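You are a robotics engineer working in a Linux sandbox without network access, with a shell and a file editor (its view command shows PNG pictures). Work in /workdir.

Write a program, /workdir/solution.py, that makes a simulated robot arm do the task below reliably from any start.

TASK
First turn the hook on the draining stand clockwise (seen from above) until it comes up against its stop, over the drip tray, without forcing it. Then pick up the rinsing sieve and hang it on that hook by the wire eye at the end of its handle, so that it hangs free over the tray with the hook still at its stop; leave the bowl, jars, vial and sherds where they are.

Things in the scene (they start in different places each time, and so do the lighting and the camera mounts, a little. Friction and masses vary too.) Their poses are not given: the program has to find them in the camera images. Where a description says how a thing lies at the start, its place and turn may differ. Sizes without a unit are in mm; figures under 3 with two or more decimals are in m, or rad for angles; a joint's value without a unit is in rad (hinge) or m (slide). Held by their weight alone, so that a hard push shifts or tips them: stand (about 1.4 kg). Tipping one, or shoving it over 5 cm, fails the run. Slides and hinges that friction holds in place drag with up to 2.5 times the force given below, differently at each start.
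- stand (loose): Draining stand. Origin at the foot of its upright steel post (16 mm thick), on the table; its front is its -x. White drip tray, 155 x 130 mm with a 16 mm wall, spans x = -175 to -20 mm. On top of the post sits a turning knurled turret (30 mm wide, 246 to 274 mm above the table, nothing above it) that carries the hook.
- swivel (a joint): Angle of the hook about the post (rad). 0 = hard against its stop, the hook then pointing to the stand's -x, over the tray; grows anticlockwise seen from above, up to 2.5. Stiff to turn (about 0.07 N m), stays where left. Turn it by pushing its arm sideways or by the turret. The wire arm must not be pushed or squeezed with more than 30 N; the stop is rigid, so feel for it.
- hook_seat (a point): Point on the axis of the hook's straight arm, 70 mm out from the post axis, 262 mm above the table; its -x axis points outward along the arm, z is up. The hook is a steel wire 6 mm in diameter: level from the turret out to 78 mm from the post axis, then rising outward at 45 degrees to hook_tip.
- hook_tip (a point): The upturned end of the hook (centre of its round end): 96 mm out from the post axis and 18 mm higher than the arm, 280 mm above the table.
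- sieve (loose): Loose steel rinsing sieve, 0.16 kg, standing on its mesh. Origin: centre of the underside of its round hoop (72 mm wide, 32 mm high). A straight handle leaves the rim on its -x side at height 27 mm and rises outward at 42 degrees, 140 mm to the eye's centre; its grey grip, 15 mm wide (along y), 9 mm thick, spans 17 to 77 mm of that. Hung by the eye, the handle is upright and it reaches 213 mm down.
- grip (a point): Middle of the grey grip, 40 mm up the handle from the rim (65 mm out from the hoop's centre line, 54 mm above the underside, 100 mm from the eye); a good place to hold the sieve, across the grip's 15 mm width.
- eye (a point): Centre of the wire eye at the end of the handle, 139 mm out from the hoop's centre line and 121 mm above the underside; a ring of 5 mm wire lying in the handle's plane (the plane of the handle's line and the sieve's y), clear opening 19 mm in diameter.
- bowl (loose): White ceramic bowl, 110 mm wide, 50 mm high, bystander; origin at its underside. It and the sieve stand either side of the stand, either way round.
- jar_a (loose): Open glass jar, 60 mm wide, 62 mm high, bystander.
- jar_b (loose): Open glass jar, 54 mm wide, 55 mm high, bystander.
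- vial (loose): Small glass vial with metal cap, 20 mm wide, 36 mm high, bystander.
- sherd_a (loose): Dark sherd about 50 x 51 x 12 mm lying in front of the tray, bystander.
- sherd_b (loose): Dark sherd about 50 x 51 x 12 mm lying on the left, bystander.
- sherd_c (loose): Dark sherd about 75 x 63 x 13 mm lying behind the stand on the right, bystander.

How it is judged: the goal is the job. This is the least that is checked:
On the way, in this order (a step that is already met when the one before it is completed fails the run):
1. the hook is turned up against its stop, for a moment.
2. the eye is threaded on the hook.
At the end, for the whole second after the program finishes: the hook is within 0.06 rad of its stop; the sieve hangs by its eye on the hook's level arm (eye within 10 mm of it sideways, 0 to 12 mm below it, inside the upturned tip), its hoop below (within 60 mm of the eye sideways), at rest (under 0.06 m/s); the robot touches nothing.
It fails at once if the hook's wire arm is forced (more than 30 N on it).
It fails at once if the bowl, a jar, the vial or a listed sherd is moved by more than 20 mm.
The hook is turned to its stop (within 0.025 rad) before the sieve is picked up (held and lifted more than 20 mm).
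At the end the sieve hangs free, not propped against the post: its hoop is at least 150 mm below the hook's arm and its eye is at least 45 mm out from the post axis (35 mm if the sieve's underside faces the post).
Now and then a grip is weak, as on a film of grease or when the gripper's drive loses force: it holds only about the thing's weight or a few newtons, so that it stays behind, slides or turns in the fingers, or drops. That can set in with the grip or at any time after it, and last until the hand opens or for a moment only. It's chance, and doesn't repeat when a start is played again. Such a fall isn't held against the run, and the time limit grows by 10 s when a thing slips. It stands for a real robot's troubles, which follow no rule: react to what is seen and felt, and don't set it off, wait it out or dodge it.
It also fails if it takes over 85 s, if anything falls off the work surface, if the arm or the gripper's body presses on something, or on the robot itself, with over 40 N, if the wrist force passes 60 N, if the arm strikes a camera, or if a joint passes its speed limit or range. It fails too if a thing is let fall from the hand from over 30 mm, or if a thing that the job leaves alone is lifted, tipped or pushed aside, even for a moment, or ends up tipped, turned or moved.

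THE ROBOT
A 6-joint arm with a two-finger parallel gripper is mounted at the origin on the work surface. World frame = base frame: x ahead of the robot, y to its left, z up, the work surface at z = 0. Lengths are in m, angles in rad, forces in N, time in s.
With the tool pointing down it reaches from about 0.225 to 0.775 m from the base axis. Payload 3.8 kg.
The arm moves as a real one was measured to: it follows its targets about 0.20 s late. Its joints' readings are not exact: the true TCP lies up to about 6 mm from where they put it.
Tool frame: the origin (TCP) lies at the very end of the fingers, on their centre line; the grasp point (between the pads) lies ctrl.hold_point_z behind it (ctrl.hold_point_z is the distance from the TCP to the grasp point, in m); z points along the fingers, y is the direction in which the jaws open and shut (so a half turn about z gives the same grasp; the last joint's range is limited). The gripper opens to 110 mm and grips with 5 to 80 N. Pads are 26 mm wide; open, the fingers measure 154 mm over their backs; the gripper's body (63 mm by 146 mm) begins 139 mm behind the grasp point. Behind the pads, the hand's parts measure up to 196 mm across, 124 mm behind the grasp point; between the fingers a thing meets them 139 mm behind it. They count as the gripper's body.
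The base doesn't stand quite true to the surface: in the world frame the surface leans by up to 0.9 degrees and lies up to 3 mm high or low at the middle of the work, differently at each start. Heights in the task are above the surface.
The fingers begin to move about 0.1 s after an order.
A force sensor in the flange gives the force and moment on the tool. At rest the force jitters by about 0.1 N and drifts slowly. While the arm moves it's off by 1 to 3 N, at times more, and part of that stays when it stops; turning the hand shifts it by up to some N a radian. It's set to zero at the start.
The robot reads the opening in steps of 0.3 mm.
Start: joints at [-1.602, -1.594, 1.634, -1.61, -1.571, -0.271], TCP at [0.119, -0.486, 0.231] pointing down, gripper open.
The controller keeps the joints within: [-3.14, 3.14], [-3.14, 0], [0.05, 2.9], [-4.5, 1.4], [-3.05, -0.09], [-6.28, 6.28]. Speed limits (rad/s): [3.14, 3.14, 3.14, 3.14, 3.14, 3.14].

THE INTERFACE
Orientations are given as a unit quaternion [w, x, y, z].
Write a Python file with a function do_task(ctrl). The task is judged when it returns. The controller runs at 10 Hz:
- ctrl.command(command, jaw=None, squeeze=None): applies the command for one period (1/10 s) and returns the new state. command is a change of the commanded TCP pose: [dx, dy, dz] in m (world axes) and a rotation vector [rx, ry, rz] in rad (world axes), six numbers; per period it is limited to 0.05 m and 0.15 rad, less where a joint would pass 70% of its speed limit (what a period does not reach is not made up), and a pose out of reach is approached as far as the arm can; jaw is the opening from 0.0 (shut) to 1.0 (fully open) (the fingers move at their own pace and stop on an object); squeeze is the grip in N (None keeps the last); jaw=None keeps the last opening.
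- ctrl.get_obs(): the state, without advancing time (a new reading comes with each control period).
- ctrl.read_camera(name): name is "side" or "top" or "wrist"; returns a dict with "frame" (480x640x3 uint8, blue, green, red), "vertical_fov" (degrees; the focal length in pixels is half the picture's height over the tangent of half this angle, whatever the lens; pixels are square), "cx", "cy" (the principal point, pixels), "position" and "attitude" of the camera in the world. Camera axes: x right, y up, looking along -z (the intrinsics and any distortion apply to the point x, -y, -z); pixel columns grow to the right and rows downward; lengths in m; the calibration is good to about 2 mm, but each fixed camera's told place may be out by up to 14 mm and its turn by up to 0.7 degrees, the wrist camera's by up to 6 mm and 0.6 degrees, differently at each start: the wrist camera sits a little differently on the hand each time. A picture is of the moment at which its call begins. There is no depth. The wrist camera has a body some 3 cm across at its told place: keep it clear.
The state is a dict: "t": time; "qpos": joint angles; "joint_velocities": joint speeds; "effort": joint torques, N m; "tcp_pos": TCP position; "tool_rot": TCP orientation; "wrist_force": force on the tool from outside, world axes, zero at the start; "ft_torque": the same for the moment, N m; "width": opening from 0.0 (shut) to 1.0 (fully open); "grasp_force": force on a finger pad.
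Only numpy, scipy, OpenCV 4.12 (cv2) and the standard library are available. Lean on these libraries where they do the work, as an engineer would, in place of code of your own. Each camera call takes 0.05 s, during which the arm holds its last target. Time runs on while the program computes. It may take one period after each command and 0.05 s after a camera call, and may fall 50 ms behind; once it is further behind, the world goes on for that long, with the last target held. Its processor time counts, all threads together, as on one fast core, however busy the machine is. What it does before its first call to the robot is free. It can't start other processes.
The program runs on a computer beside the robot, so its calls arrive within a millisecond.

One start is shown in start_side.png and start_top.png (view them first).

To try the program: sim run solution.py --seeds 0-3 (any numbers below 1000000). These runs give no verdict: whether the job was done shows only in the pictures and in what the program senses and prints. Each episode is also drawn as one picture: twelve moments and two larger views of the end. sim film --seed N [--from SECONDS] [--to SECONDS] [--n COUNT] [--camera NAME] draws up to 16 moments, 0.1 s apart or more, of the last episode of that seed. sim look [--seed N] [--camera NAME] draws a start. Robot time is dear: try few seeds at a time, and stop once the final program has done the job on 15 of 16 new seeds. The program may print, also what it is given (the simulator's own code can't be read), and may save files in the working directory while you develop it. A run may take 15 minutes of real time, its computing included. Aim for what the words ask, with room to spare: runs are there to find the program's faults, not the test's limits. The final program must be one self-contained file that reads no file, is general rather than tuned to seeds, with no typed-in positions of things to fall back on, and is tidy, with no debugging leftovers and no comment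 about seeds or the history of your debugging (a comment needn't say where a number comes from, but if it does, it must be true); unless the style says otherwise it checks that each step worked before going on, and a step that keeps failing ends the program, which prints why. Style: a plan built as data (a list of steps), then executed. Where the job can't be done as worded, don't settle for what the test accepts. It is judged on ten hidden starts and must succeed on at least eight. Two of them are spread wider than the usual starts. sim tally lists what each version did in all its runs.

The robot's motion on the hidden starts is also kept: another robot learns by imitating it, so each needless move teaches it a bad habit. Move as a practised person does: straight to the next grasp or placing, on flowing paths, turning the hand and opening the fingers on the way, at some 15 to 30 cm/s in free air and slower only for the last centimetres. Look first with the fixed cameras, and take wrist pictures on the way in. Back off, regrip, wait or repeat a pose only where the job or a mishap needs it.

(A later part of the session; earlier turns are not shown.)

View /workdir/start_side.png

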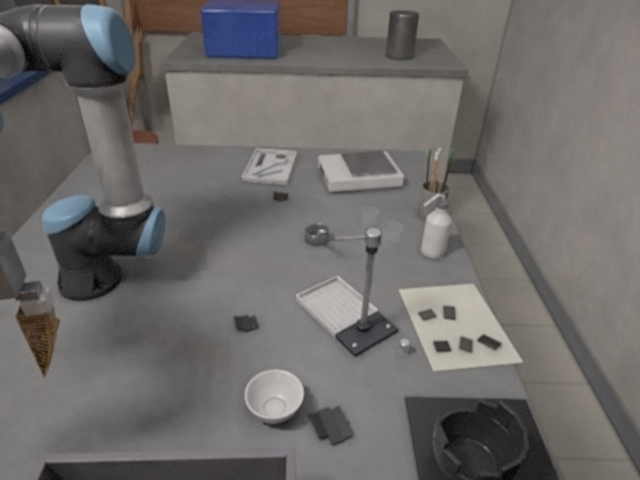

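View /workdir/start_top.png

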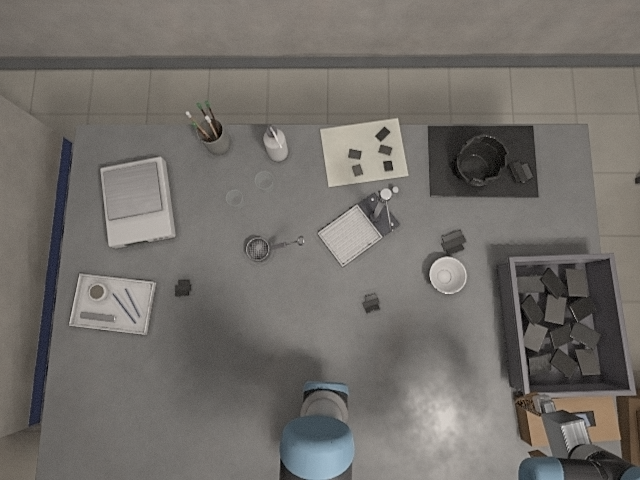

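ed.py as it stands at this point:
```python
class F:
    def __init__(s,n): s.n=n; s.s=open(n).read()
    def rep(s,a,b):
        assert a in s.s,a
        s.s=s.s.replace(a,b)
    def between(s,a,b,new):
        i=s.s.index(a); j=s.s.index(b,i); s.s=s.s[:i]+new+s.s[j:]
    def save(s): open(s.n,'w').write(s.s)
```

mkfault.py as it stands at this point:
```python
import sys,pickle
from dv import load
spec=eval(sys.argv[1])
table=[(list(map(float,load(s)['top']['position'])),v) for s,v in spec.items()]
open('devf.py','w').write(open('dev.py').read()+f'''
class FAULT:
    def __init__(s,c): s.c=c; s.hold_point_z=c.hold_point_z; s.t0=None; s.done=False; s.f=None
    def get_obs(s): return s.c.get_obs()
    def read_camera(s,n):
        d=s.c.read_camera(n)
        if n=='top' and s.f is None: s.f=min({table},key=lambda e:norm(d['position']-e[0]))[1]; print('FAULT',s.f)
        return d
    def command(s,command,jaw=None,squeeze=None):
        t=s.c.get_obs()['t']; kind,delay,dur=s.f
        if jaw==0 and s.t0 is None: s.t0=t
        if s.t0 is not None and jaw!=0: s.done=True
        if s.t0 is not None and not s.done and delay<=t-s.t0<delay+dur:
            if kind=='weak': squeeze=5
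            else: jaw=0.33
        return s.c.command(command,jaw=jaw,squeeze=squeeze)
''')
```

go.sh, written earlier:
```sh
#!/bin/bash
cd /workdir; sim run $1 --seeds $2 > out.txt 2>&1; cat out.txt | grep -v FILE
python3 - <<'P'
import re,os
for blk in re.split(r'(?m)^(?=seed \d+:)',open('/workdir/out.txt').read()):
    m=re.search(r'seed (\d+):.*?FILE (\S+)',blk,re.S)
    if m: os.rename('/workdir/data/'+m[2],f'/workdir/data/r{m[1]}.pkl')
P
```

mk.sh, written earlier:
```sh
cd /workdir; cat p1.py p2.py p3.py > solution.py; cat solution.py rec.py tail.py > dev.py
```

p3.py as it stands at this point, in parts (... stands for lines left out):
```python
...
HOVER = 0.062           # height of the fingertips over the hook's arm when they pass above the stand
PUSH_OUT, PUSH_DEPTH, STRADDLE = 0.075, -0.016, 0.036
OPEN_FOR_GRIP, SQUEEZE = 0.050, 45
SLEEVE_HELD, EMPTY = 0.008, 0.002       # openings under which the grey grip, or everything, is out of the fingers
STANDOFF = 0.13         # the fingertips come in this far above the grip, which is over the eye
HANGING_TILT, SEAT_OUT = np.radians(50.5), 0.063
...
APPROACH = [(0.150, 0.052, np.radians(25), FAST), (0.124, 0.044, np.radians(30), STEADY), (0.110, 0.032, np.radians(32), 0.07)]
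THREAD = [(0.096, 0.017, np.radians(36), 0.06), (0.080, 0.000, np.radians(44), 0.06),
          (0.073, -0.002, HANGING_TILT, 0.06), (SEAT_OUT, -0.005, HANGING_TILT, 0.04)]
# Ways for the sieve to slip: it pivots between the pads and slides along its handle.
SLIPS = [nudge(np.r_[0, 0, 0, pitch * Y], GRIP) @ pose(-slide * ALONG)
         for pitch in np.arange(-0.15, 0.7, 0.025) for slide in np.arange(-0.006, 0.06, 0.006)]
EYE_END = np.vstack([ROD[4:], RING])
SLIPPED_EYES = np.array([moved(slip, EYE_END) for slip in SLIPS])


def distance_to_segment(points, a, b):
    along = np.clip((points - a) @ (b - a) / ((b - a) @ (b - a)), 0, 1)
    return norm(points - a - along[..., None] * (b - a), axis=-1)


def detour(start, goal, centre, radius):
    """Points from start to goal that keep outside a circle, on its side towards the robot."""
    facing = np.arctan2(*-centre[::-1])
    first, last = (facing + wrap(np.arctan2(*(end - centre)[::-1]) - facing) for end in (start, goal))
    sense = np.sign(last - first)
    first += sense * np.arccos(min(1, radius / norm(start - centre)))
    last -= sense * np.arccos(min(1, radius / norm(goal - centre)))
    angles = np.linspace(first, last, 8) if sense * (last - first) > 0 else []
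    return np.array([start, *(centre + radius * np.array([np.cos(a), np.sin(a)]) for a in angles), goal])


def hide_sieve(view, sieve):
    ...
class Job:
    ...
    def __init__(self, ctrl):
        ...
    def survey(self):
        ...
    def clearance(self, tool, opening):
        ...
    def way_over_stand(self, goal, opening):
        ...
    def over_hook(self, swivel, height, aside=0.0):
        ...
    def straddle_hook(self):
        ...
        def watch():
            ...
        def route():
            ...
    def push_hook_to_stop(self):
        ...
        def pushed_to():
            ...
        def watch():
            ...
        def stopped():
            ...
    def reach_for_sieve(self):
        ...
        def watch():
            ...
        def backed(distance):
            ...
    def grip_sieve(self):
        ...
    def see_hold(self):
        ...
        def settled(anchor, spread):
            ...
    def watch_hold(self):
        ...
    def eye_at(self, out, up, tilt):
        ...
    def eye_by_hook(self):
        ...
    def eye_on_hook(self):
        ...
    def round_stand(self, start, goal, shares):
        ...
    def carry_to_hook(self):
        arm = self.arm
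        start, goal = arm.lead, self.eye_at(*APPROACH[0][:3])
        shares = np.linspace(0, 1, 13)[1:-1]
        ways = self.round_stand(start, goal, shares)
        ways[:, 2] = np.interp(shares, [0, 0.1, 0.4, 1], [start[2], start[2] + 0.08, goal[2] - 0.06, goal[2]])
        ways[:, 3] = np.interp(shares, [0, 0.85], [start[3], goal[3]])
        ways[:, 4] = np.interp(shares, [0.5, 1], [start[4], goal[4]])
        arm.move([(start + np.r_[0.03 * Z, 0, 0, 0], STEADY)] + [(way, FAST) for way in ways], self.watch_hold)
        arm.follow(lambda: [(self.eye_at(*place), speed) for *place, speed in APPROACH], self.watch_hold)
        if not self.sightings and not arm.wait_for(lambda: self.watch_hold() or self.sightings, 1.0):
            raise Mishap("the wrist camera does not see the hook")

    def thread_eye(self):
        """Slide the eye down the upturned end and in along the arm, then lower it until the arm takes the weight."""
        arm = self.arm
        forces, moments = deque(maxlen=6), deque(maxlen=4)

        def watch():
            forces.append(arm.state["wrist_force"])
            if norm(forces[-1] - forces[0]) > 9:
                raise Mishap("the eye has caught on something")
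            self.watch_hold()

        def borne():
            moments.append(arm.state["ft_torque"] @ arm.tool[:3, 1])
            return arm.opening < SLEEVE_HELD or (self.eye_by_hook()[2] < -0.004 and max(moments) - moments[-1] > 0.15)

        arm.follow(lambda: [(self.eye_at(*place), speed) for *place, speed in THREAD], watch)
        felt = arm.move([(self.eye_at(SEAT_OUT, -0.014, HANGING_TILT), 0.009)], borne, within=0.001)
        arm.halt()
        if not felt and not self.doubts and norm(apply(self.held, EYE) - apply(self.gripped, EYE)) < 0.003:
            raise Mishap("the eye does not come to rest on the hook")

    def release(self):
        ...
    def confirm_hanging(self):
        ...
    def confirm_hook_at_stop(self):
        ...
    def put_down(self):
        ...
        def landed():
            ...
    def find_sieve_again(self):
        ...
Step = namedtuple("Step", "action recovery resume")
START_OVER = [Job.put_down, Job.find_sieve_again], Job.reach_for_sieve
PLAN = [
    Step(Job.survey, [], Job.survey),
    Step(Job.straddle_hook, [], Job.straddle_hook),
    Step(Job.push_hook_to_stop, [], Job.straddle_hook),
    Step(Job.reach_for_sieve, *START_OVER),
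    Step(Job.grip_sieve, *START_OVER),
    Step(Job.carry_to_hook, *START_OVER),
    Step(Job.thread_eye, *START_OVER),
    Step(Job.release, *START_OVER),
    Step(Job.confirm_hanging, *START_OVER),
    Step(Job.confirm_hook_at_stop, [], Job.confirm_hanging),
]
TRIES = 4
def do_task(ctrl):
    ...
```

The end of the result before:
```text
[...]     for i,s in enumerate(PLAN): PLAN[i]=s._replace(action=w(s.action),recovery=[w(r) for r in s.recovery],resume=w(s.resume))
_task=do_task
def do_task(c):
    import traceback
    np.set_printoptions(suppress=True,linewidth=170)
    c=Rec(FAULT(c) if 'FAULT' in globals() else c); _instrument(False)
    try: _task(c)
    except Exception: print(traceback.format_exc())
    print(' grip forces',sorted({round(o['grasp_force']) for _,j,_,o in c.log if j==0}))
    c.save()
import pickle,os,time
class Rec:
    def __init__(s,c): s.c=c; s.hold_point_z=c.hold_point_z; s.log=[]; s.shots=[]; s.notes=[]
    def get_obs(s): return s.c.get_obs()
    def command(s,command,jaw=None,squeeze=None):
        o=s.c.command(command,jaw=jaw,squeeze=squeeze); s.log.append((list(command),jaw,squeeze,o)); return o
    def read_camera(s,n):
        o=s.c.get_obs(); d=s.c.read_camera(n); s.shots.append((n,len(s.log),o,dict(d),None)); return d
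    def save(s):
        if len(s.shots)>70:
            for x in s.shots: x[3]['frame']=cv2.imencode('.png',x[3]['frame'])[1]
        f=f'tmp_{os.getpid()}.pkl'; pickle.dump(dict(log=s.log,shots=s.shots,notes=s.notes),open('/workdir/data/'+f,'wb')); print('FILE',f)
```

```bash
cd /workdir && python3 - <<'P'
from ed import F
f=F('p3.py')
f.rep("[start[2], start[2] + 0.08, goal[2] - 0.06, goal[2]]","[start[2], start[2] + 0.095, goal[2] - 0.06, goal[2]]")
f.rep("[(start + np.r_[0.03 * Z, 0, 0, 0], STEADY)]","[(start + np.r_[0.045 * Z, 0, 0, 0], 0.16)]")
i=f.s.index("def distance_to_segment"); j=f.s.index("def detour")
d=f.s[i:j]; f.s=f.s[:i]+f.s[j:]; f.save()
s=open('syn.py').read(); print(s[:400])
open('dseg.txt','w').write(d)
P
sh mk.sh; ./go.sh dev.py 17-20
```

```text
import solution as S, sys
from solution import *
from dv import load
np.set_printoptions(precision=3,suppress=True,linewidth=190)
O=load(0)['obs']
LIM=np.array([[-3.14,3.14],[-3.14,0],[.05,2.9],[-4.5,1.4],[-3.05,-.09],[-6.28,6.28]])
class C:
    hold_point_z=.0189
    def __init__(s): s.q=O['qpos'].copy(); s.qc=s.q.copy(); s.qp=s.q.copy(); s.T=kinematics(s.q)[0]; s.t=0; s.w=1; s.hist=[]; s.clip=0;
seed 17: ran (17.57 s, 0.22 s of it while the program computed)
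  peaks (forces smoothed over 0.04 s; joint_speed as a share of its limit): {'wrist_N': 3.53, 'joint_speed': 0.44}
  printed:
     0.0-4.02 straddle_hook [  20.6    5.5    3.3    5.9    7.2   18.8 1159.7]
     4.02-6.62 push_hook_to_stop [0. 0. 0. 0. 0. 0. 0.]
     6.62-9.62 reach_for_sieve [447.7 304.7   4.2] [-0. -0.  1.]
     9.62-9.92 grip_sieve  eye in hand [-74.3  -0.1 -85.5] w12.3
     9.92-12.22 carry_to_hook [-1.3  1.7 -1.  -5.8 -0.7 -2.6 -0. ] eye in hand [-74.    0.1 -88.2] w12.3
     12.22-14.77 thread_eye [63.5 -0.7 -6.7] eye in hand [-74.2   0.1 -89. ] w12.3
     15.77-16.22 confirm_hanging [  63.9   -0.5   -6.1   67.1    1.9 -180.3]
    Done: the sieve hangs on the hook, and the hook is at its stop.
     grip forces [0, 45]
seed 18: ran (18.62 s, 0.23 s of it while the program computed)
  peaks (forces smoothed over 0.04 s; joint_speed as a share of its limit): {'wrist_N': 3.82, 'joint_speed': 0.47}
  printed:
     0.0-3.48 straddle_hook [   8.1   -9.3    2.5   14.2   -3.6   17.4 2060.2]
     3.48-6.88 push_hook_to_stop [0. 0. 0. 0. 0. 0. 0.]
     6.88-9.93 reach_for_sieve [443.5 293.1  -1.1] [-0.01 -0.    1.  ]
     9.93-10.22 grip_sieve  eye in hand [-74.3  -0.1 -85.5] w12.3
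     10.22-12.93 carry_to_hook [-0.4  1.8 -0.2 -2.9  1.6  2.4 -0. ] eye in hand [-73.6   0.4 -87.6] w12.3
     12.93-15.68 thread_eye [63.1 -0.7 -7.4] eye in hand [-73.8   0.1 -92.6] w12.3
     16.68-17.27 confirm_hanging [  64.3   -0.9   -5.7   69.5    1.  -179.8]
    Done: the sieve hangs on the hook, and the hook is at its stop.
     grip forces [0, 45]
seed 19: ran (18.37 s, 0.17 s of it while the program computed)
  peaks (forces smoothed over 0.04 s; joint_speed as a share of its limit): {'wrist_N': 4.36, 'joint_speed': 0.45}
  printed:
     0.0-3.83 straddle_hook [  14.9  -17.     3.7   11.7   -5.7    4.  1262. ]
     3.83-6.53 push_hook_to_stop [0. 0. 0. 0. 0. 0. 0.]
     6.53-9.82 reach_for_sieve [411.8 152.5  -1. ] [-0.01 -0.01  1.  ]
     9.82-10.12 grip_sieve  eye in hand [-74.3   0.  -85.5] w12.3
     10.12-13.07 carry_to_hook [-1.2  1.9 -0.4 -8.  -1.3 -9.9 -0. ] eye in hand [-74.2   0.4 -88.2] w12.3
     13.07-15.72 thread_eye [63.2 -0.7 -7.6] eye in hand [-74.3   0.4 -88.1] w12.3
     16.73-17.02 confirm_hanging [  62.    -0.8   -8.9   68.9    1.3 -182.9]
    Done: the sieve hangs on the hook, and the hook is at its stop.
     grip forces [0, 45]
seed 20: ran (17.41 s, 0.21 s of it while the program computed)
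  peaks (forces smoothed over 0.04 s; joint_speed as a share of its limit): {'wrist_N': 3.61, 'joint_speed': 0.45}
  printed:
     0.0-3.56 straddle_hook [ -11.1    0.5    4.6   -3.1  -14.7  -20.4 1393.1]
     3.56-6.46 push_hook_to_stop [0. 0. 0. 0. 0. 0. 0.]
     6.46-9.51 reach_for_sieve [418.8 261.7  -1.5] [-0.01  0.    1.  ]
     9.51-9.81 grip_sieve  eye in hand [-74.3  -0.  -85.4] w12.3
     9.81-12.21 carry_to_hook [ 0.1  2.1  0.1 -7.   2.   0.2 -0. ] eye in hand [-74.3   0.2 -86.9] w12.3
     12.21-14.76 thread_eye [63.3 -0.7 -6.6] eye in hand [-74.4   0.2 -86.7] w12.3
     15.76-16.06 confirm_hanging [  61.6   -1.    -8.1   67.9    2.2 -182.2]
    Done: the sieve hangs on the hook, and the hook is at its stop.
     grip forces [0, 45]
seed 17 drawn, picture: /workdir/pics/film_49_17.png
seed 18 drawn, picture: /workdir/pics/film_49_18.png
seed 19 drawn, picture: /workdir/pics/film_49_19.png
seed 20 drawn, picture: /workdir/pics/film_49_20.png
4 run
```

View /workdir/pics/film_49_18.png

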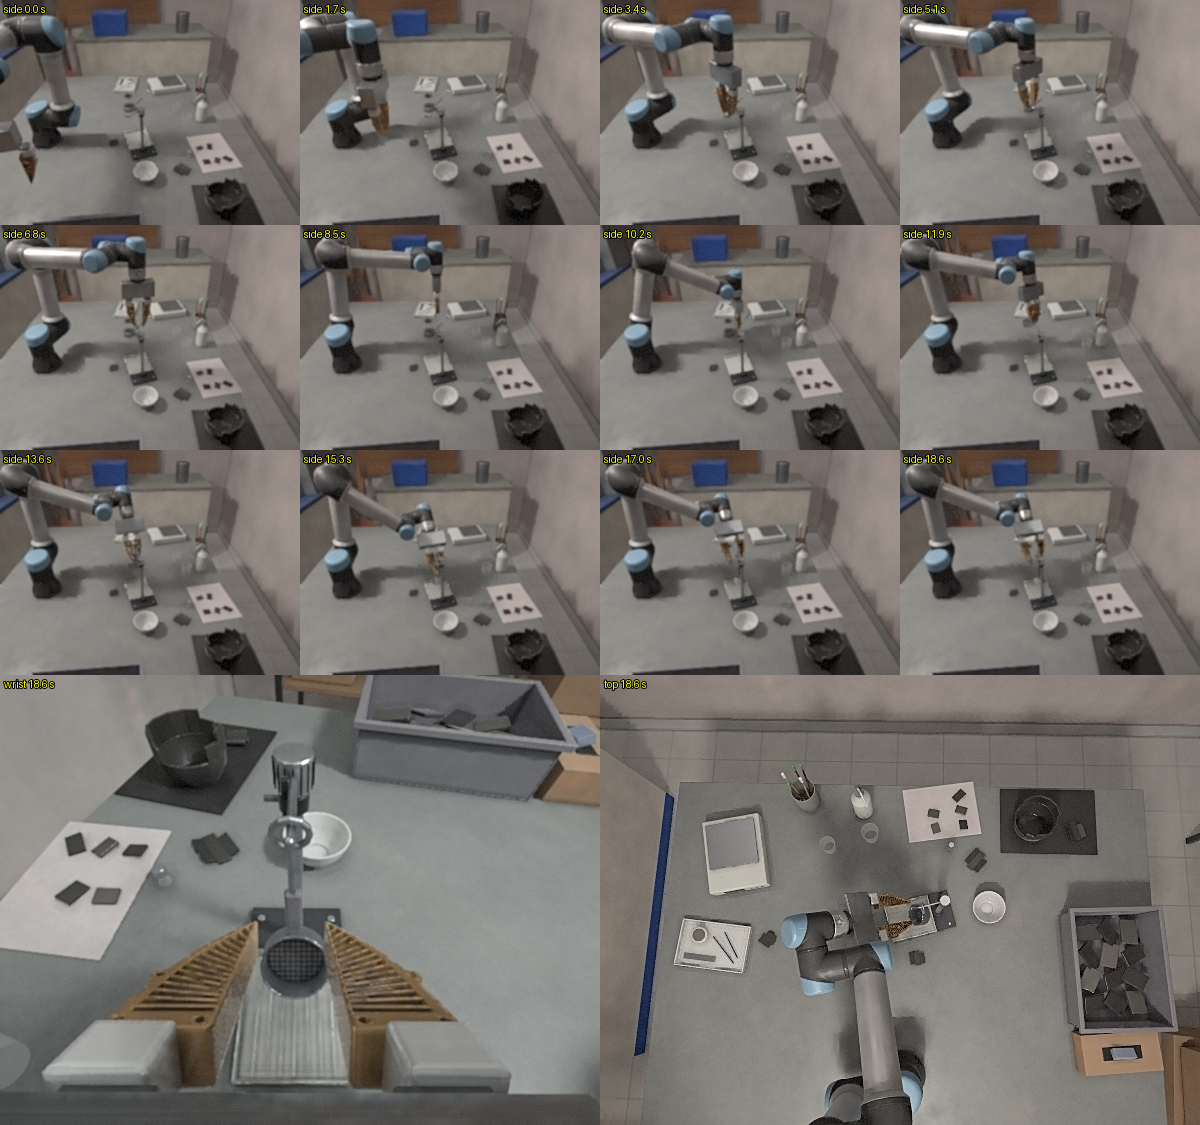

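```bash
cd /workdir && cat holds.py replay.py show.py; python3 show.py 18 12.5 16.5
```

```text
from replay import *
import sys,io,contextlib
def holds(seed):
    f=Fake(seed); out=[]; orig=Job.see_hold
    def sh(self):
        view,tool=orig(self)
        a=self.held
        p,m=fit(lambda q:[moved(tool@a@nudge(q,GRIP),EYE_END)],[view],np.zeros(6),[.004,.001,.004,.01,.05,.01],[3,2,2])
        out.append((f.o['t'],*apply(a,EYE)*1000,*apply(a@nudge(p,GRIP),EYE)*1000,m.mean(),self.doubts)); return view,tool
    Job.see_hold=sh
    with contextlib.redirect_stdout(io.StringIO()):
        try: do_task(f)
        except End as e: pass
    Job.see_hold=orig
    return np.array(out)
np.set_printoptions(precision=1)
for s in (13,): 
    for r in holds(s): print(r[:7],round(r[7],2),r[8])
for s in (3,5,6,7,8,9,10,12,14,16):
    h=holds(s)
    if len(h): print(s,len(h),h[:,1:4].mean(0),np.median(h[:,4:7],0),h[:,4:7].std(0),h[:,7].min().round(2),h[:,8].max())
import solution as S
from solution import *
from dv import *
np.set_printoptions(precision=3,suppress=True,linewidth=190)
class End(Exception): pass
class Fake:
    hold_point_z=.0189
    def __init__(s,seed):
        s.r=run(seed); s.i=0; s.k=0; s.o=s.r['shots'][0][2]
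    def get_obs(s): return s.o
    def command(s,c,jaw=None,squeeze=None):
        if s.i>=len(s.r['log']): raise End
        s.o=s.r['log'][s.i][3]; s.i+=1; return s.o
    def read_camera(s,n):
        c=[x for x in s.r['shots'] if x[0]==n and x[1]==s.i]
        if not c: raise End(f'no shot at {s.i}')
        return c[0][3]
def tracks(seed):
    """all Stand.track calls of a run: (t, view, p before, p after, anchor, ok, search)"""
    f=Fake(seed); out=[]; orig=Stand.track
    def tr(self,view,search=0.0,*a,**k):
        b=self.p.copy(); ok=orig(self,view,search,*a,**k); out.append((f.o['t'],view,b,self.p.copy(),self.anchor,ok,search)); return ok
    Stand.track=tr
    try: do_task(f)
    except End as e: print('end',e)
    Stand.track=orig
    return out
if __name__=='__main__':
    L=[]
    for seed in (9,3):
        for t,v,b,p,A,ok,se in tracks(seed):
            if t>11:
                st=Stand(A); st.p=p; print(seed,round(t,2),ok,p*1000,apply(st.hook_frame(st.swivel),(TIP_OUT,0,TIP_RISE))*1000)
                L.append(draw(v,[st.model(p)],(220,0,400,280),2.1))
    tile(L,5)
import sys
from solution import *
from dv import *
np.set_printoptions(precision=3,suppress=True,linewidth=190)
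r=run(sys.argv[1]); a,b=float(sys.argv[2]),float(sys.argv[3])
for c,j,q,o in r['log']:
    if a<=o['t']<=b:
        T=pose_from_quat(o['tcp_pos'],o['tool_rot']); R=T[:3,:3]
        print('%.2f'%o['t'],(o['tcp_pos']*1000).round(1),waypoint(T,2)[3:5],'v%3d'%(norm(c[:3])*1e4),'F',o['wrist_force'].round(1),'Mtool',o['ft_torque']@R,'w%.1f g%.1f'%(o['width']*110,o['grasp_force']))
12.53 [488.6  70.4 199.2] [1.859 0.406] v147 F [-0.2 -1.4 -2.6] Mtool [-0.016  1.194 -0.025] w12.3 g45.0
12.68 [490.4  50.9 200.2] [1.843 0.462] v111 F [-0.1 -1.8 -2.4] Mtool [ 0.04   1.356 -0.041] w12.3 g45.0
12.78 [492.4  41.1 198.9] [1.839 0.487] v 93 F [ 0.5 -1.8 -2.2] Mtool [ 0.017  1.428 -0.052] w12.3 g45.0
12.93 [495.5  29.3 194.8] [1.838 0.515] v 69 F [ 0.5 -1.9 -2.5] Mtool [-0.012  1.512 -0.05 ] w12.3 g45.0
13.03 [497.3  23.6 192.1] [1.838 0.528] v 59 F [ 0.3 -1.9 -1.9] Mtool [ 0.003  1.555 -0.071] w12.3 g45.0
13.18 [499.5  16.8 187.8] [1.839 0.543] v 57 F [ 0.4 -2.6 -2.5] Mtool [-0.025  1.63  -0.036] w12.3 g45.0
13.28 [500.8  13.1 185.1] [1.839 0.553] v 54 F [ 0.1 -2.1 -1.8] Mtool [-0.028  1.64  -0.028] w12.3 g45.0
13.43 [502.3   7.8 180.7] [1.84  0.567] v 59 F [ 0.5 -2.1 -2.3] Mtool [-0.029  1.688 -0.046] w12.3 g45.0
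13.53 [503.4   4.4 177.9] [1.841 0.576] v 59 F [ 0.5 -2.2 -1.9] Mtool [-0.045  1.718 -0.046] w12.3 g45.0
13.68 [504.9  -0.9 173.3] [1.842 0.59 ] v 57 F [ 0.1 -2.  -2.1] Mtool [-0.028  1.754 -0.031] w12.3 g45.0
13.78 [505.9  -4.4 170.5] [1.843 0.599] v 57 F [ 0.3 -2.3 -1.6] Mtool [-0.035  1.781 -0.049] w12.3 g45.0
13.93 [507.4  -9.7 166.1] [1.844 0.617] v 57 F [ 1.  -2.  -2.1] Mtool [-0.027  1.823 -0.077] w12.3 g45.0
14.03 [508.5 -13.2 163.6] [1.844 0.631] v 57 F [ 0.5 -2.4 -2.1] Mtool [-0.069  1.865 -0.049] w12.3 g45.0
14.12 [509.7 -17.5 160.8] [1.844 0.649] v 59 F [ 0.8 -2.8 -1.8] Mtool [-0.052  1.922 -0.072] w12.3 g45.0
14.28 [511.4 -23.8 157. ] [1.844 0.677] v 59 F [ 0.9 -2.2 -2. ] Mtool [-0.04   1.999 -0.085] w12.3 g45.0
14.38 [512.7 -27.8 154.9] [1.844 0.696] v 59 F [ 0.6 -2.7 -1.8] Mtool [-0.056  2.045 -0.069] w12.3 g45.0
14.47 [514.  -32.6 152.6] [1.844 0.718] v 58 F [ 0.2 -2.7 -2.3] Mtool [-0.039  2.101 -0.041] w12.3 g45.0
14.62 [515.8 -39.4 150. ] [1.844 0.751] v 58 F [-0.2 -1.7 -1.9] Mtool [-0.042  2.195 -0.038] w12.3 g45.0
14.72 [517.2 -43.9 149. ] [1.844 0.774] v 58 F [ 0.2 -3.7 -3.1] Mtool [-0.066  2.253 -0.055] w12.3 g45.0
14.82 [518.6 -48.9 148.3] [1.844 0.801] v 53 F [ 0.7 -3.2 -1.7] Mtool [-0.057  2.312 -0.086] w12.3 g45.0
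14.97 [520.4 -55.7 147.6] [1.844 0.835] v 48 F [ 0.2 -2.8 -1.9] Mtool [-0.038  2.392 -0.059] w12.3 g45.0
15.07 [521.6 -59.6 147.3] [1.844 0.851] v 36 F [ 0.9 -3.4 -1.8] Mtool [-0.064  2.428 -0.082] w12.3 g45.0
15.18 [522.6 -63.2 146.7] [1.844 0.862] v 23 F [ 1.6 -3.2 -2.8] Mtool [-0.076  2.47  -0.078] w12.3 g45.0
15.28 [523.4 -66.2 146. ] [1.844 0.867] v 15 F [ 0.9 -2.9 -2.9] Mtool [-0.061  2.455 -0.057] w12.3 g45.0
15.38 [524.  -68.3 145.3] [1.844 0.87 ] v  8 F [ 0.5 -3.6 -2.4] Mtool [-0.097  2.461 -0.056] w12.3 g45.0
15.47 [524.3 -69.5 144.5] [1.843 0.87 ] v  8 F [ 0.3 -3.2 -1.9] Mtool [-0.062  2.463 -0.066] w12.3 g45.0
15.57 [524.5 -70.  143.7] [1.843 0.871] v  8 F [ 0.7 -3.2 -1.7] Mtool [-0.067  2.47  -0.077] w12.3 g45.0
15.68 [524.6 -70.3 143. ] [1.843 0.871] v  8 F [ 0.7 -2.6  1. ] Mtool [-0.064  1.893 -0.077] w12.3 g45.0
15.78 [524.8 -70.5 142.7] [1.842 0.872] v 16 F [ 0.3 -1.9  3.6] Mtool [-0.017  1.246 -0.066] w12.3 g45.0
15.88 [524.6 -70.3 142.4] [1.843 0.871] v  0 F [ 0.4 -2.9  0.3] Mtool [-0.027  2.058 -0.071] w37.6 g0.0
15.97 [524.5 -70.1 142.9] [1.843 0.871] v 44 F [ 0.7 -3.3 -0.2] Mtool [-0.063  2.05  -0.074] w48.4 g0.0
16.07 [524.  -68.5 144.3] [1.843 0.871] v 89 F [ 1.3 -3.7 -0.3] Mtool [-0.066  2.065 -0.077] w49.9 g0.0
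16.18 [522.8 -64.4 147.9] [1.843 0.871] v134 F [ 1.7 -3.5 -1.3] Mtool [-0.077  2.061 -0.09 ] w49.9 g0.0
16.27 [520.8 -57.3 154. ] [1.843 0.871] v174 F [ 1.1 -3.8 -1.1] Mtool [-0.089  2.074 -0.067] w49.9 g0.0
16.38 [518.2 -47.4 162.5] [1.843 0.871] v129 F [ 0.6 -4.3 -0.9] Mtool [-0.092  2.071 -0.056] w49.9 g0.0
16.48 [515.3 -37.2 171.4] [1.843 0.871] v 84 F [ 1.5 -2.6 -1.1] Mtool [-0.094  2.083 -0.068] w49.9 g0.0
```

```bash
cd /workdir && sed -i '/^for s in (13,)/,$d' holds.py && cat >> holds.py <<'P'
for s in map(int,sys.argv[1:]):
    print(s)
    for r in holds(s): print(r[:7],round(r[7],2),r[8])
P
python3 holds.py 18 19
```

```text
18
[ 10.5 -73.7   0.5 -86.2 -74.    0.2 -90.2] 0.85 0.0
[ 10.9 -73.6   0.5 -86.5 -73.7   0.1 -91. ] 0.82 0.0
[ 11.2 -73.6   0.4 -86.7 -73.7   0.1 -91.3] 0.9 0.0
[ 11.6 -73.7   0.4 -86.9 -73.8   0.2 -90.6] 0.88 0.0
[ 11.9 -73.7   0.4 -87.  -73.7   0.3 -90. ] 0.87 0.0
[ 12.3 -73.5   0.3 -87.4 -73.7   0.1 -90.8] 0.92 0.0
[ 12.5 -73.3   0.4 -87.8 -73.8   0.  -92.8] 0.98 0.0
[ 12.8 -73.6   0.4 -87.6 -73.7   0.1 -90.4] 0.79 0.0
[ 13.  -73.9   0.  -93.4 -73.9   0.  -93.6] 0.76 0.0
[ 13.3 -73.9  -0.  -93.3 -73.9  -0.  -92.8] 0.72 0.0
[ 13.5 -73.8   0.  -93.3 -73.8   0.  -93.1] 0.73 0.0
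[ 13.8 -73.8   0.  -93.2 -73.8   0.  -92.6] 0.77 0.0
[ 14.1 -73.8   0.1 -93.  -73.6   0.1 -92. ] 0.88 0.0
[ 14.5 -73.8   0.1 -92.7 -73.8   0.1 -91.8] 0.86 0.0
[ 14.8 -73.8   0.1 -92.6 -73.8   0.1 -92.3] 0.9 0.0
19
[ 10.2 -74.5   0.5 -85.8 -74.5   0.4 -88.3] 0.97 0.0
[ 10.6 -74.1   0.5 -86.6 -74.1   0.4 -88.8] 0.98 0.0
[ 10.9 -74.1   0.5 -87.  -74.1   0.3 -88.9] 0.98 0.0
[ 11.3 -74.1   0.5 -87.3 -74.2   0.4 -88.6] 0.98 0.0
[ 11.6 -74.1   0.5 -87.6 -74.2   0.3 -89.2] 0.94 0.0
[ 12.  -74.2   0.4 -87.8 -74.2   0.3 -88.6] 0.93 0.0
[ 12.3 -74.2   0.5 -88.  -74.2   0.4 -88.8] 0.99 0.0
[ 12.6 -74.1   0.4 -88.2 -74.1   0.3 -88.8] 0.95 0.0
[ 12.8 -74.1   0.4 -88.3 -74.1   0.4 -88.9] 0.8 0.0
[ 13.1 -74.2   0.4 -88.2 -74.2   0.4 -87.7] 0.8 0.0
[ 13.3 -74.1   0.4 -88.4 -74.1   0.4 -88.6] 0.8 0.0
[ 13.6 -74.2   0.4 -88.3 -74.2   0.4 -88.1] 0.9 0.0
[ 13.8 -74.2   0.4 -88.2 -74.2   0.4 -87.9] 0.94 0.0
[ 14.2 -74.2   0.4 -88.2 -74.2   0.5 -87.9] 0.9 0.0
[ 14.5 -74.2   0.4 -88.1 -74.2   0.4 -88. ] 0.89 0.0
[ 14.9 -74.3   0.4 -88.1 -74.3   0.4 -88.1] 0.92 0.0
```

```bash
cd /workdir && python3 - <<'P'
from ed import F
f=F('p3.py')
f.rep("apply(self.gripped, EYE)) < 0.003","apply(self.gripped, EYE)) < 0.008");f.save()
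P
sh mk.sh; python3 mkfault.py "{21:('drop',3.0,0.5),22:('drop',1.5,0.5),23:('drop',2.3,0.5)}"; ./go.sh devf.py 21-23
```

```text
seed 21: ran (24.97 s, 0.42 s of it while the program computed)
  peaks (forces smoothed over 0.04 s; joint_speed as a share of its limit): {'wrist_N': 3.83, 'joint_speed': 0.46}
  printed:
    FAULT ('drop', 3.0, 0.5)
     0.0-3.98 straddle_hook [   9.4  -16.9    2.5  -13.2   -4.9    5.4 1632.4]
     3.98-7.03 push_hook_to_stop [0. 0. 0. 0. 0. 0. 0.]
     7.03-10.07 reach_for_sieve [ 582.4 -191.9    2.4] [-0.  0.  1.]
     10.07-10.38 grip_sieve  eye in hand [-74.3  -0.  -85.5] w12.3
     10.38-13.57 carry_to_hook [  0.1   1.8  -0.7  -8.2   1.9 -14.8  -0. ] eye in hand [-15.7   0.2 -67.9] w36.4
    carry_to_hook failed: the sieve has slipped too far in the fingers
     13.57-14.03 put_down 
     14.03-15.22 find_sieve_again [481.6 254.2  -4. ] [ 0.   -0.02  1.  ]
     15.22-17.57 reach_for_sieve [483.4 254.2   3.8] [0.01 0.   1.  ]
     17.57-17.88 grip_sieve  eye in hand [-84.8  -0.  -71.8] w12.3
     17.88-19.82 carry_to_hook [ -0.2   1.4   0.2 -10.4   2.6 -12.3  -0. ] eye in hand [-84.2  -0.1 -72.6] w12.3
     19.82-22.32 thread_eye [63.3 -0.7 -6.6] eye in hand [-84.4  -0.1 -72.9] w12.3
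     23.32-23.62 confirm_hanging [  59.    -0.9   -8.7   67.2    1.  -182.6]
    Done: the sieve hangs on the hook, and the hook is at its stop.
     grip forces [0, 45]
seed 22: ran (24.36 s, 0.46 s of it while the program computed)
  peaks (forces smoothed over 0.04 s; joint_speed as a share of its limit): {'wrist_N': 4.87, 'joint_speed': 0.49}
  printed:
    FAULT ('drop', 1.5, 0.5)
     0.0-3.86 straddle_hook [  -0.2    2.1    2.4   -3.3   -8.3   -3.8 1458.2]
     3.86-6.76 push_hook_to_stop [0. 0. 0. 0. 0. 0. 0.]
     6.76-10.41 reach_for_sieve [615.  247.6  -0.3] [ 0. -0.  1.]
     10.41-10.71 grip_sieve  eye in hand [-74.3   0.1 -85.4] w12.3
     10.71-12.61 carry_to_hook [0. 0. 0. 0. 0. 0. 0.] eye in hand [-16.3   0.7 -49.8] w36.4
    carry_to_hook failed: the sieve has slipped too far in the fingers
     12.61-12.96 put_down 
     12.96-14.16 find_sieve_again [596.7 247.8  -2.5] [-0.01  0.04  1.  ]
     14.16-16.26 reach_for_sieve [597.6 248.4   1.5] [-0.02  0.02  1.  ]
     16.26-16.56 grip_sieve  eye in hand [-74.3   0.  -85.6] w12.3
     16.56-19.21 carry_to_hook [ 0.1 -4.4 -0.4 15.8  4.4 -2.2  0. ] eye in hand [-73.2  -0.  -86. ] w12.3
     19.21-21.71 thread_eye [63.4 -0.7 -6.7] eye in hand [-73.6  -0.1 -85.4] w12.3
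     22.71-23.01 confirm_hanging [  61.    -1.2   -8.6   68.7    1.8 -182.6]
    Done: the sieve hangs on the hook, and the hook is at its stop.
     grip forces [0, 45]
seed 23: ran (25.87 s, 0.77 s of it while the program computed)
  peaks (forces smoothed over 0.04 s; joint_speed as a share of its limit): {'wrist_N': 4.31, 'joint_speed': 0.52}
  printed:
    FAULT ('drop', 2.3, 0.5)
     0.0-3.8 straddle_hook [  -7.9   -0.2    3.5    4.   -12.2   21.3 1672.4]
     3.8-6.95 push_hook_to_stop [0. 0. 0. 0. 0. 0. 0.]
     6.95-10.1 reach_for_sieve [673.9 244.8   4.5] [-0.01  0.    1.  ]
     10.1-10.4 grip_sieve  eye in hand [-74.3  -0.  -85.5] w12.3
     10.4-12.7 carry_to_hook [0. 0. 0. 0. 0. 0. 0.] eye in hand [-15.4  -0.1 -49.9] w35.8
    carry_to_hook failed: the sieve has slipped too far in the fingers
     12.7-13.35 put_down 
     13.35-15.62 find_sieve_again [564.5 160.2  -3.2] [-0.01  0.    1.  ]
     15.62-18.17 reach_for_sieve [567.  157.7   3.6] [-0.04  0.01  1.  ]
     18.17-18.47 grip_sieve  eye in hand [-84.8  -0.  -71.6] w12.3
     18.47-20.37 carry_to_hook [-0.9  1.7  2.  -6.8  0.9 -3.3  0. ] eye in hand [-84.6  -0.1 -72.9] w12.3
     20.37-22.92 thread_eye [63.3 -0.7 -6.5] eye in hand [-84.7  -0.1 -73.4] w12.3
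     23.92-24.52 confirm_hanging [  63.2    0.1   -7.9   69.2    2.4 -181.9]
    Done: the sieve hangs on the hook, and the hook is at its stop.
     grip forces [0, 45]
seed 21 drawn, picture: /workdir/pics/film_52_21.png
seed 22 drawn, picture: /workdir/pics/film_52_22.png
seed 23 drawn, picture: /workdir/pics/film_52_23.png
3 run
```

View /workdir/pics/film_52_23.png

```bash
cd /workdir && python3 show.py 23 12.2 18.6; sim tally | tail -4
```

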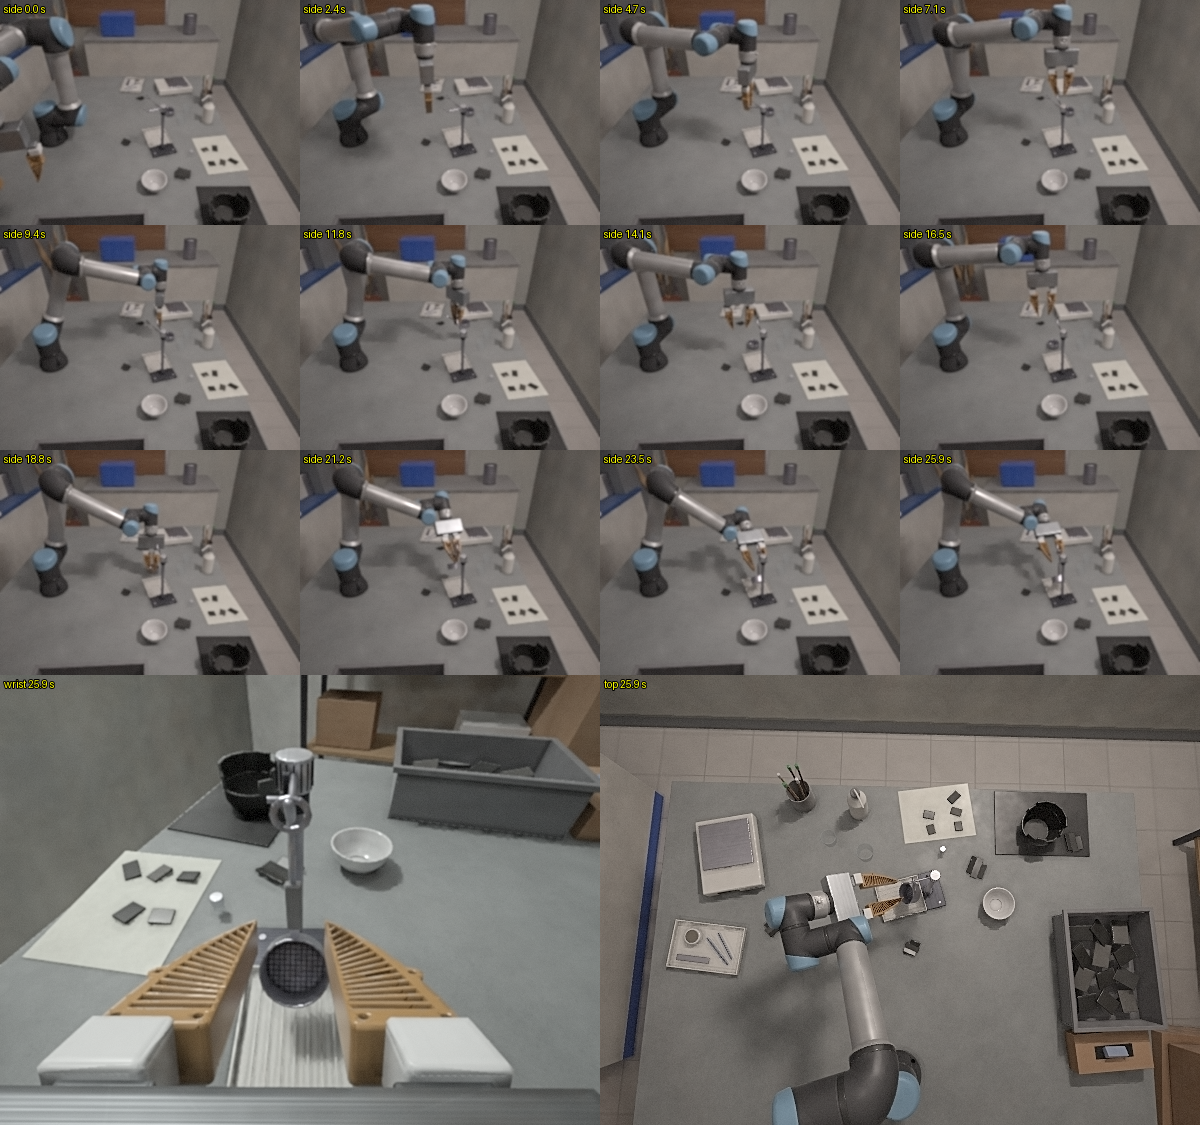

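```text
12.25 [579.2 154.2 165.3] [1.241 0.069] v109 F [-0.2 -2.7 -1.4] Mtool [-0.05   0.145 -0.082] w12.3 g45.0
12.35 [576.5 145.9 170.1] [1.356 0.108] v109 F [ 0.3 -2.4 -1.6] Mtool [-0.044  0.269 -0.065] w12.3 g45.0
12.50 [572.8 134.2 177.2] [1.518 0.169] v130 F [ 1.  -1.  -1.4] Mtool [-0.062  0.476 -0.024] w12.3 g45.0
12.60 [570.5 126.1 182. ] [1.614 0.212] v109 F [ 0.9 -0.9 -0.8] Mtool [-0.069  0.568 -0.003] w31.3 g0.0
12.70 [567.8 117.2 187.3] [1.707 0.26 ] v132 F [-0.2 -0.5  0.2] Mtool [-0.012  0.693  0.008] w35.8 g0.0
12.85 [563.8 104.3 194.4] [1.805 0.327] v 50 F [0.1 0.3 0.1] Mtool [0.059 0.859 0.009] w36.4 g0.0
12.95 [560.4  99.9 196.2] [1.831 0.334] v 99 F [ 0.3  1.  -0. ] Mtool [-0.051  0.932  0.033] w36.4 g0.0
13.05 [554.2  96.2 195.7] [1.842 0.307] v148 F [-0.8  1.7 -1. ] Mtool [-0.122  0.91   0.009] w36.4 g0.0
13.15 [544.1  91.2 193.6] [1.847 0.251] v197 F [0.2 1.5 0.2] Mtool [-0.125  0.785  0.018] w11.7 g0.0
13.25 [530.2  84.  190.3] [1.848 0.168] v197 F [-0.3  1.   0. ] Mtool [-0.088  0.544  0.018] w1.5 g0.0
13.35 [514.7  74.7 186.4] [1.848 0.073] v164 F [-0.6  0.6  1.1] Mtool [-0.001  0.195  0.017] w0.6 g0.0
13.45 [501.2  65.5 182.8] [ 1.847 -0.017] v  0 F [-0.9 -0.9 -1.1] Mtool [ 0.18  -0.327  0.035] w0.6 g0.0
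13.55 [494.   60.5 181.3] [ 1.845 -0.069] v  0 F [ 0.  -0.7 -0.1] Mtool [ 0.108 -0.343  0.035] w26.2 g0.0
13.65 [491.1  58.8 180.9] [ 1.845 -0.091] v  0 F [-0.2 -0.3 -0.7] Mtool [ 0.037 -0.316  0.015] w61.3 g0.0
13.75 [489.9  58.3 180.9] [ 1.845 -0.1  ] v 45 F [ 0.1  0.4 -1.2] Mtool [-0.    -0.287  0.019] w68.8 g0.0
13.85 [489.5  58.  183. ] [ 1.845 -0.103] v 90 F [-0.1  0.5 -0.8] Mtool [-0.01  -0.279  0.024] w69.7 g0.0
13.95 [489.7  57.5 188.5] [ 1.845 -0.103] v134 F [-0.6  0.1 -0.7] Mtool [-0.014 -0.294  0.001] w70.0 g0.0
14.05 [490.1  56.7 198.1] [ 1.845 -0.102] v179 F [-0.8  1.2 -0.9] Mtool [-0.011 -0.297  0.019] w70.0 g0.0
14.15 [490.9  55.6 211.7] [ 1.845 -0.099] v155 F [-0.2  1.4  0.1] Mtool [-0.021 -0.307  0.053] w70.0 g0.0
14.25 [491.8  54.3 226.8] [ 1.845 -0.088] v110 F [-0.2  0.6 -0.1] Mtool [-0.045 -0.274  0.028] w70.0 g0.0
14.35 [492.4  53.2 240.1] [ 1.845 -0.069] v 65 F [-0.6  0.2 -0.4] Mtool [-0.023 -0.207  0.026] w70.0 g0.0
14.45 [492.7  52.5 250. ] [ 1.845 -0.048] v 20 F [ 0.1  0.9 -0.1] Mtool [-0.032 -0.147  0.034] w70.0 g0.0
14.55 [492.8  52.1 256. ] [ 1.845 -0.026] v  0 F [0.1 0.7 0. ] Mtool [-0.018 -0.051  0.024] w70.0 g0.0
15.03 [492.8  51.8 260.8] [ 1.845 -0.   ] v 69 F [ 0.3  0.3 -1.5] Mtool [-0.045 -0.022  0.021] w70.0 g0.0
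15.12 [492.8  51.8 264.1] [ 1.845 -0.   ] v139 F [-0.1  0.7 -1.6] Mtool [-0.038  0.006  0.026] w95.6 g0.0
15.22 [492.9  51.8 272.6] [ 1.845 -0.   ] v158 F [-0.3  0.9 -0.4] Mtool [-0.012 -0.015  0.023] w108.2 g0.0
15.32 [493.1  51.8 285.1] [ 1.845 -0.   ] v158 F [0.2 1.1 0.1] Mtool [-0.003 -0.012  0.043] w109.7 g0.0
15.43 [493.2  51.7 299.5] [1.845 0.   ] v 88 F [-0.7  1.1  1. ] Mtool [-0.032 -0.016  0.031] w110.0 g0.0
15.53 [493.3  51.7 311.5] [1.845 0.   ] v 18 F [-0.2  1.1  1. ] Mtool [-0.03  -0.002  0.028] w110.0 g0.0
15.62 [493.2  51.7 318.8] [1.845 0.   ] v  0 F [-1.1  1.   0.5] Mtool [-0.017 -0.01   0.035] w110.0 g0.0
16.02 [493.1  51.9 323.6] [1.844 0.   ] v 69 F [-0.2  0.1 -0.1] Mtool [-0.008 -0.035  0.004] w110.0 g0.0
16.12 [494.3  53.  320.8] [1.837 0.004] v139 F [-0.3 -0.4  0.9] Mtool [ 0.051 -0.053  0.014] w84.2 g0.0
16.27 [498.5  57.  310.3] [1.813 0.015] v209 F [-0.3 -0.4  0.6] Mtool [ 0.058 -0.025  0.01 ] w51.7 g0.0
16.37 [503.3  61.4 298.9] [1.786 0.028] v279 F [-0.6 -0.8  1.1] Mtool [ 0.082 -0.005 -0.004] w50.2 g0.0
16.52 [512.9  70.9 274. ] [1.732 0.053] v279 F [-0.4 -1.7  0. ] Mtool [ 0.032  0.096 -0.018] w49.9 g0.0
16.62 [520.1  77.9 255.9] [1.691 0.072] v279 F [-0.2 -0.6  1. ] Mtool [ 0.049  0.14  -0.023] w49.9 g0.0
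16.77 [531.   89.3 226.3] [1.627 0.101] v252 F [ 0.1 -1.9  0.1] Mtool [ 0.08   0.27  -0.031] w49.9 g0.0
16.87 [538.3  96.2 208.6] [1.586 0.121] v224 F [ 0.1 -1.4  0.6] Mtool [ 0.026  0.331 -0.046] w49.9 g0.0
17.02 [547.6 104.8 182.1] [1.531 0.148] v200 F [-0.1 -1.2 -0.1] Mtool [ 0.018  0.464 -0.055] w49.9 g0.0
17.12 [552.3 108.  166.4] [1.504 0.161] v183 F [-0.5 -1.2  1. ] Mtool [ 0.007  0.5   -0.062] w49.9 g0.0
17.27 [556.6 109.2 142.9] [1.479 0.174] v199 F [ 0.  -1.2 -0.7] Mtool [-0.024  0.529 -0.05 ] w49.9 g0.0
17.37 [558.1 107.7 127.9] [1.474 0.176] v192 F [ 0.6 -1.5  1. ] Mtool [ 0.031  0.517 -0.086] w49.9 g0.0
17.52 [558.6 103.8 104.5] [1.472 0.175] v167 F [ 0.2 -2.1 -0.5] Mtool [ 0.048  0.475 -0.051] w49.9 g0.0
17.62 [559.1 101.2  90.9] [1.473 0.173] v142 F [ 0.3 -1.8  0.8] Mtool [ 0.037  0.463 -0.046] w49.9 g0.0
17.77 [559.1  97.5  72. ] [1.475 0.171] v113 F [ 0.7 -2.   0. ] Mtool [ 0.086  0.466 -0.068] w49.9 g0.0
17.87 [559.4  95.4  62.2] [1.476 0.171] v 71 F [-1.  -1.7 -0.6] Mtool [ 0.069  0.468 -0.066] w49.9 g0.0
17.97 [559.5  93.6  53.5] [1.477 0.173] v 46 F [ 0.1 -1.8 -0.1] Mtool [ 0.077  0.459 -0.056] w49.9 g0.0
18.07 [559.6  92.1  47. ] [1.478 0.176] v 21 F [-0.1 -2.   0.1] Mtool [ 0.092  0.474 -0.074] w49.9 g0.0
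18.17 [559.7  91.2  42.8] [1.478 0.179] v  0 F [ 0.9 -1.6 -0.3] Mtool [ 0.087  0.469 -0.037] w49.9 g0.0
18.27 [559.7  90.7  40.7] [1.478 0.18 ] v  0 F [ 0.1 -1.4 -0.3] Mtool [ 0.081  0.483 -0.051] w49.9 g0.0
18.37 [559.8  90.5  40. ] [1.478 0.181] v  0 F [-0.1 -1.9 -0.5] Mtool [ 0.064  0.475 -0.073] w24.1 g0.0
18.47 [559.9  90.4  39.8] [1.478 0.181] v  0 F [-1.  -1.8  2.3] Mtool [ 0.292  0.367 -0.063] w12.3 g45.0
18.57 [559.8  90.4  39.8] [1.478 0.181] v 40 F [ 0.  -0.9 -0.6] Mtool [ 0.013  0.785 -0.052] w12.3 g45.0
version 7, devf.py: 6 runs, on seeds 11-16; peak wrist force 11 N, highest fall 82 mm, largest shift of a thing to be left alone 7 mm
version 8, dev.py: 4 runs, on seeds 17-20; peak wrist force 4 N, highest fall 0 mm, largest shift of a thing to be left alone 0 mm
version 9, devf.py: 3 runs, on seeds 21-23; peak wrist force 5 N, highest fall 100 mm, largest shift of a thing to be left alone 0 mm
The program as it stands hasn't run.
```

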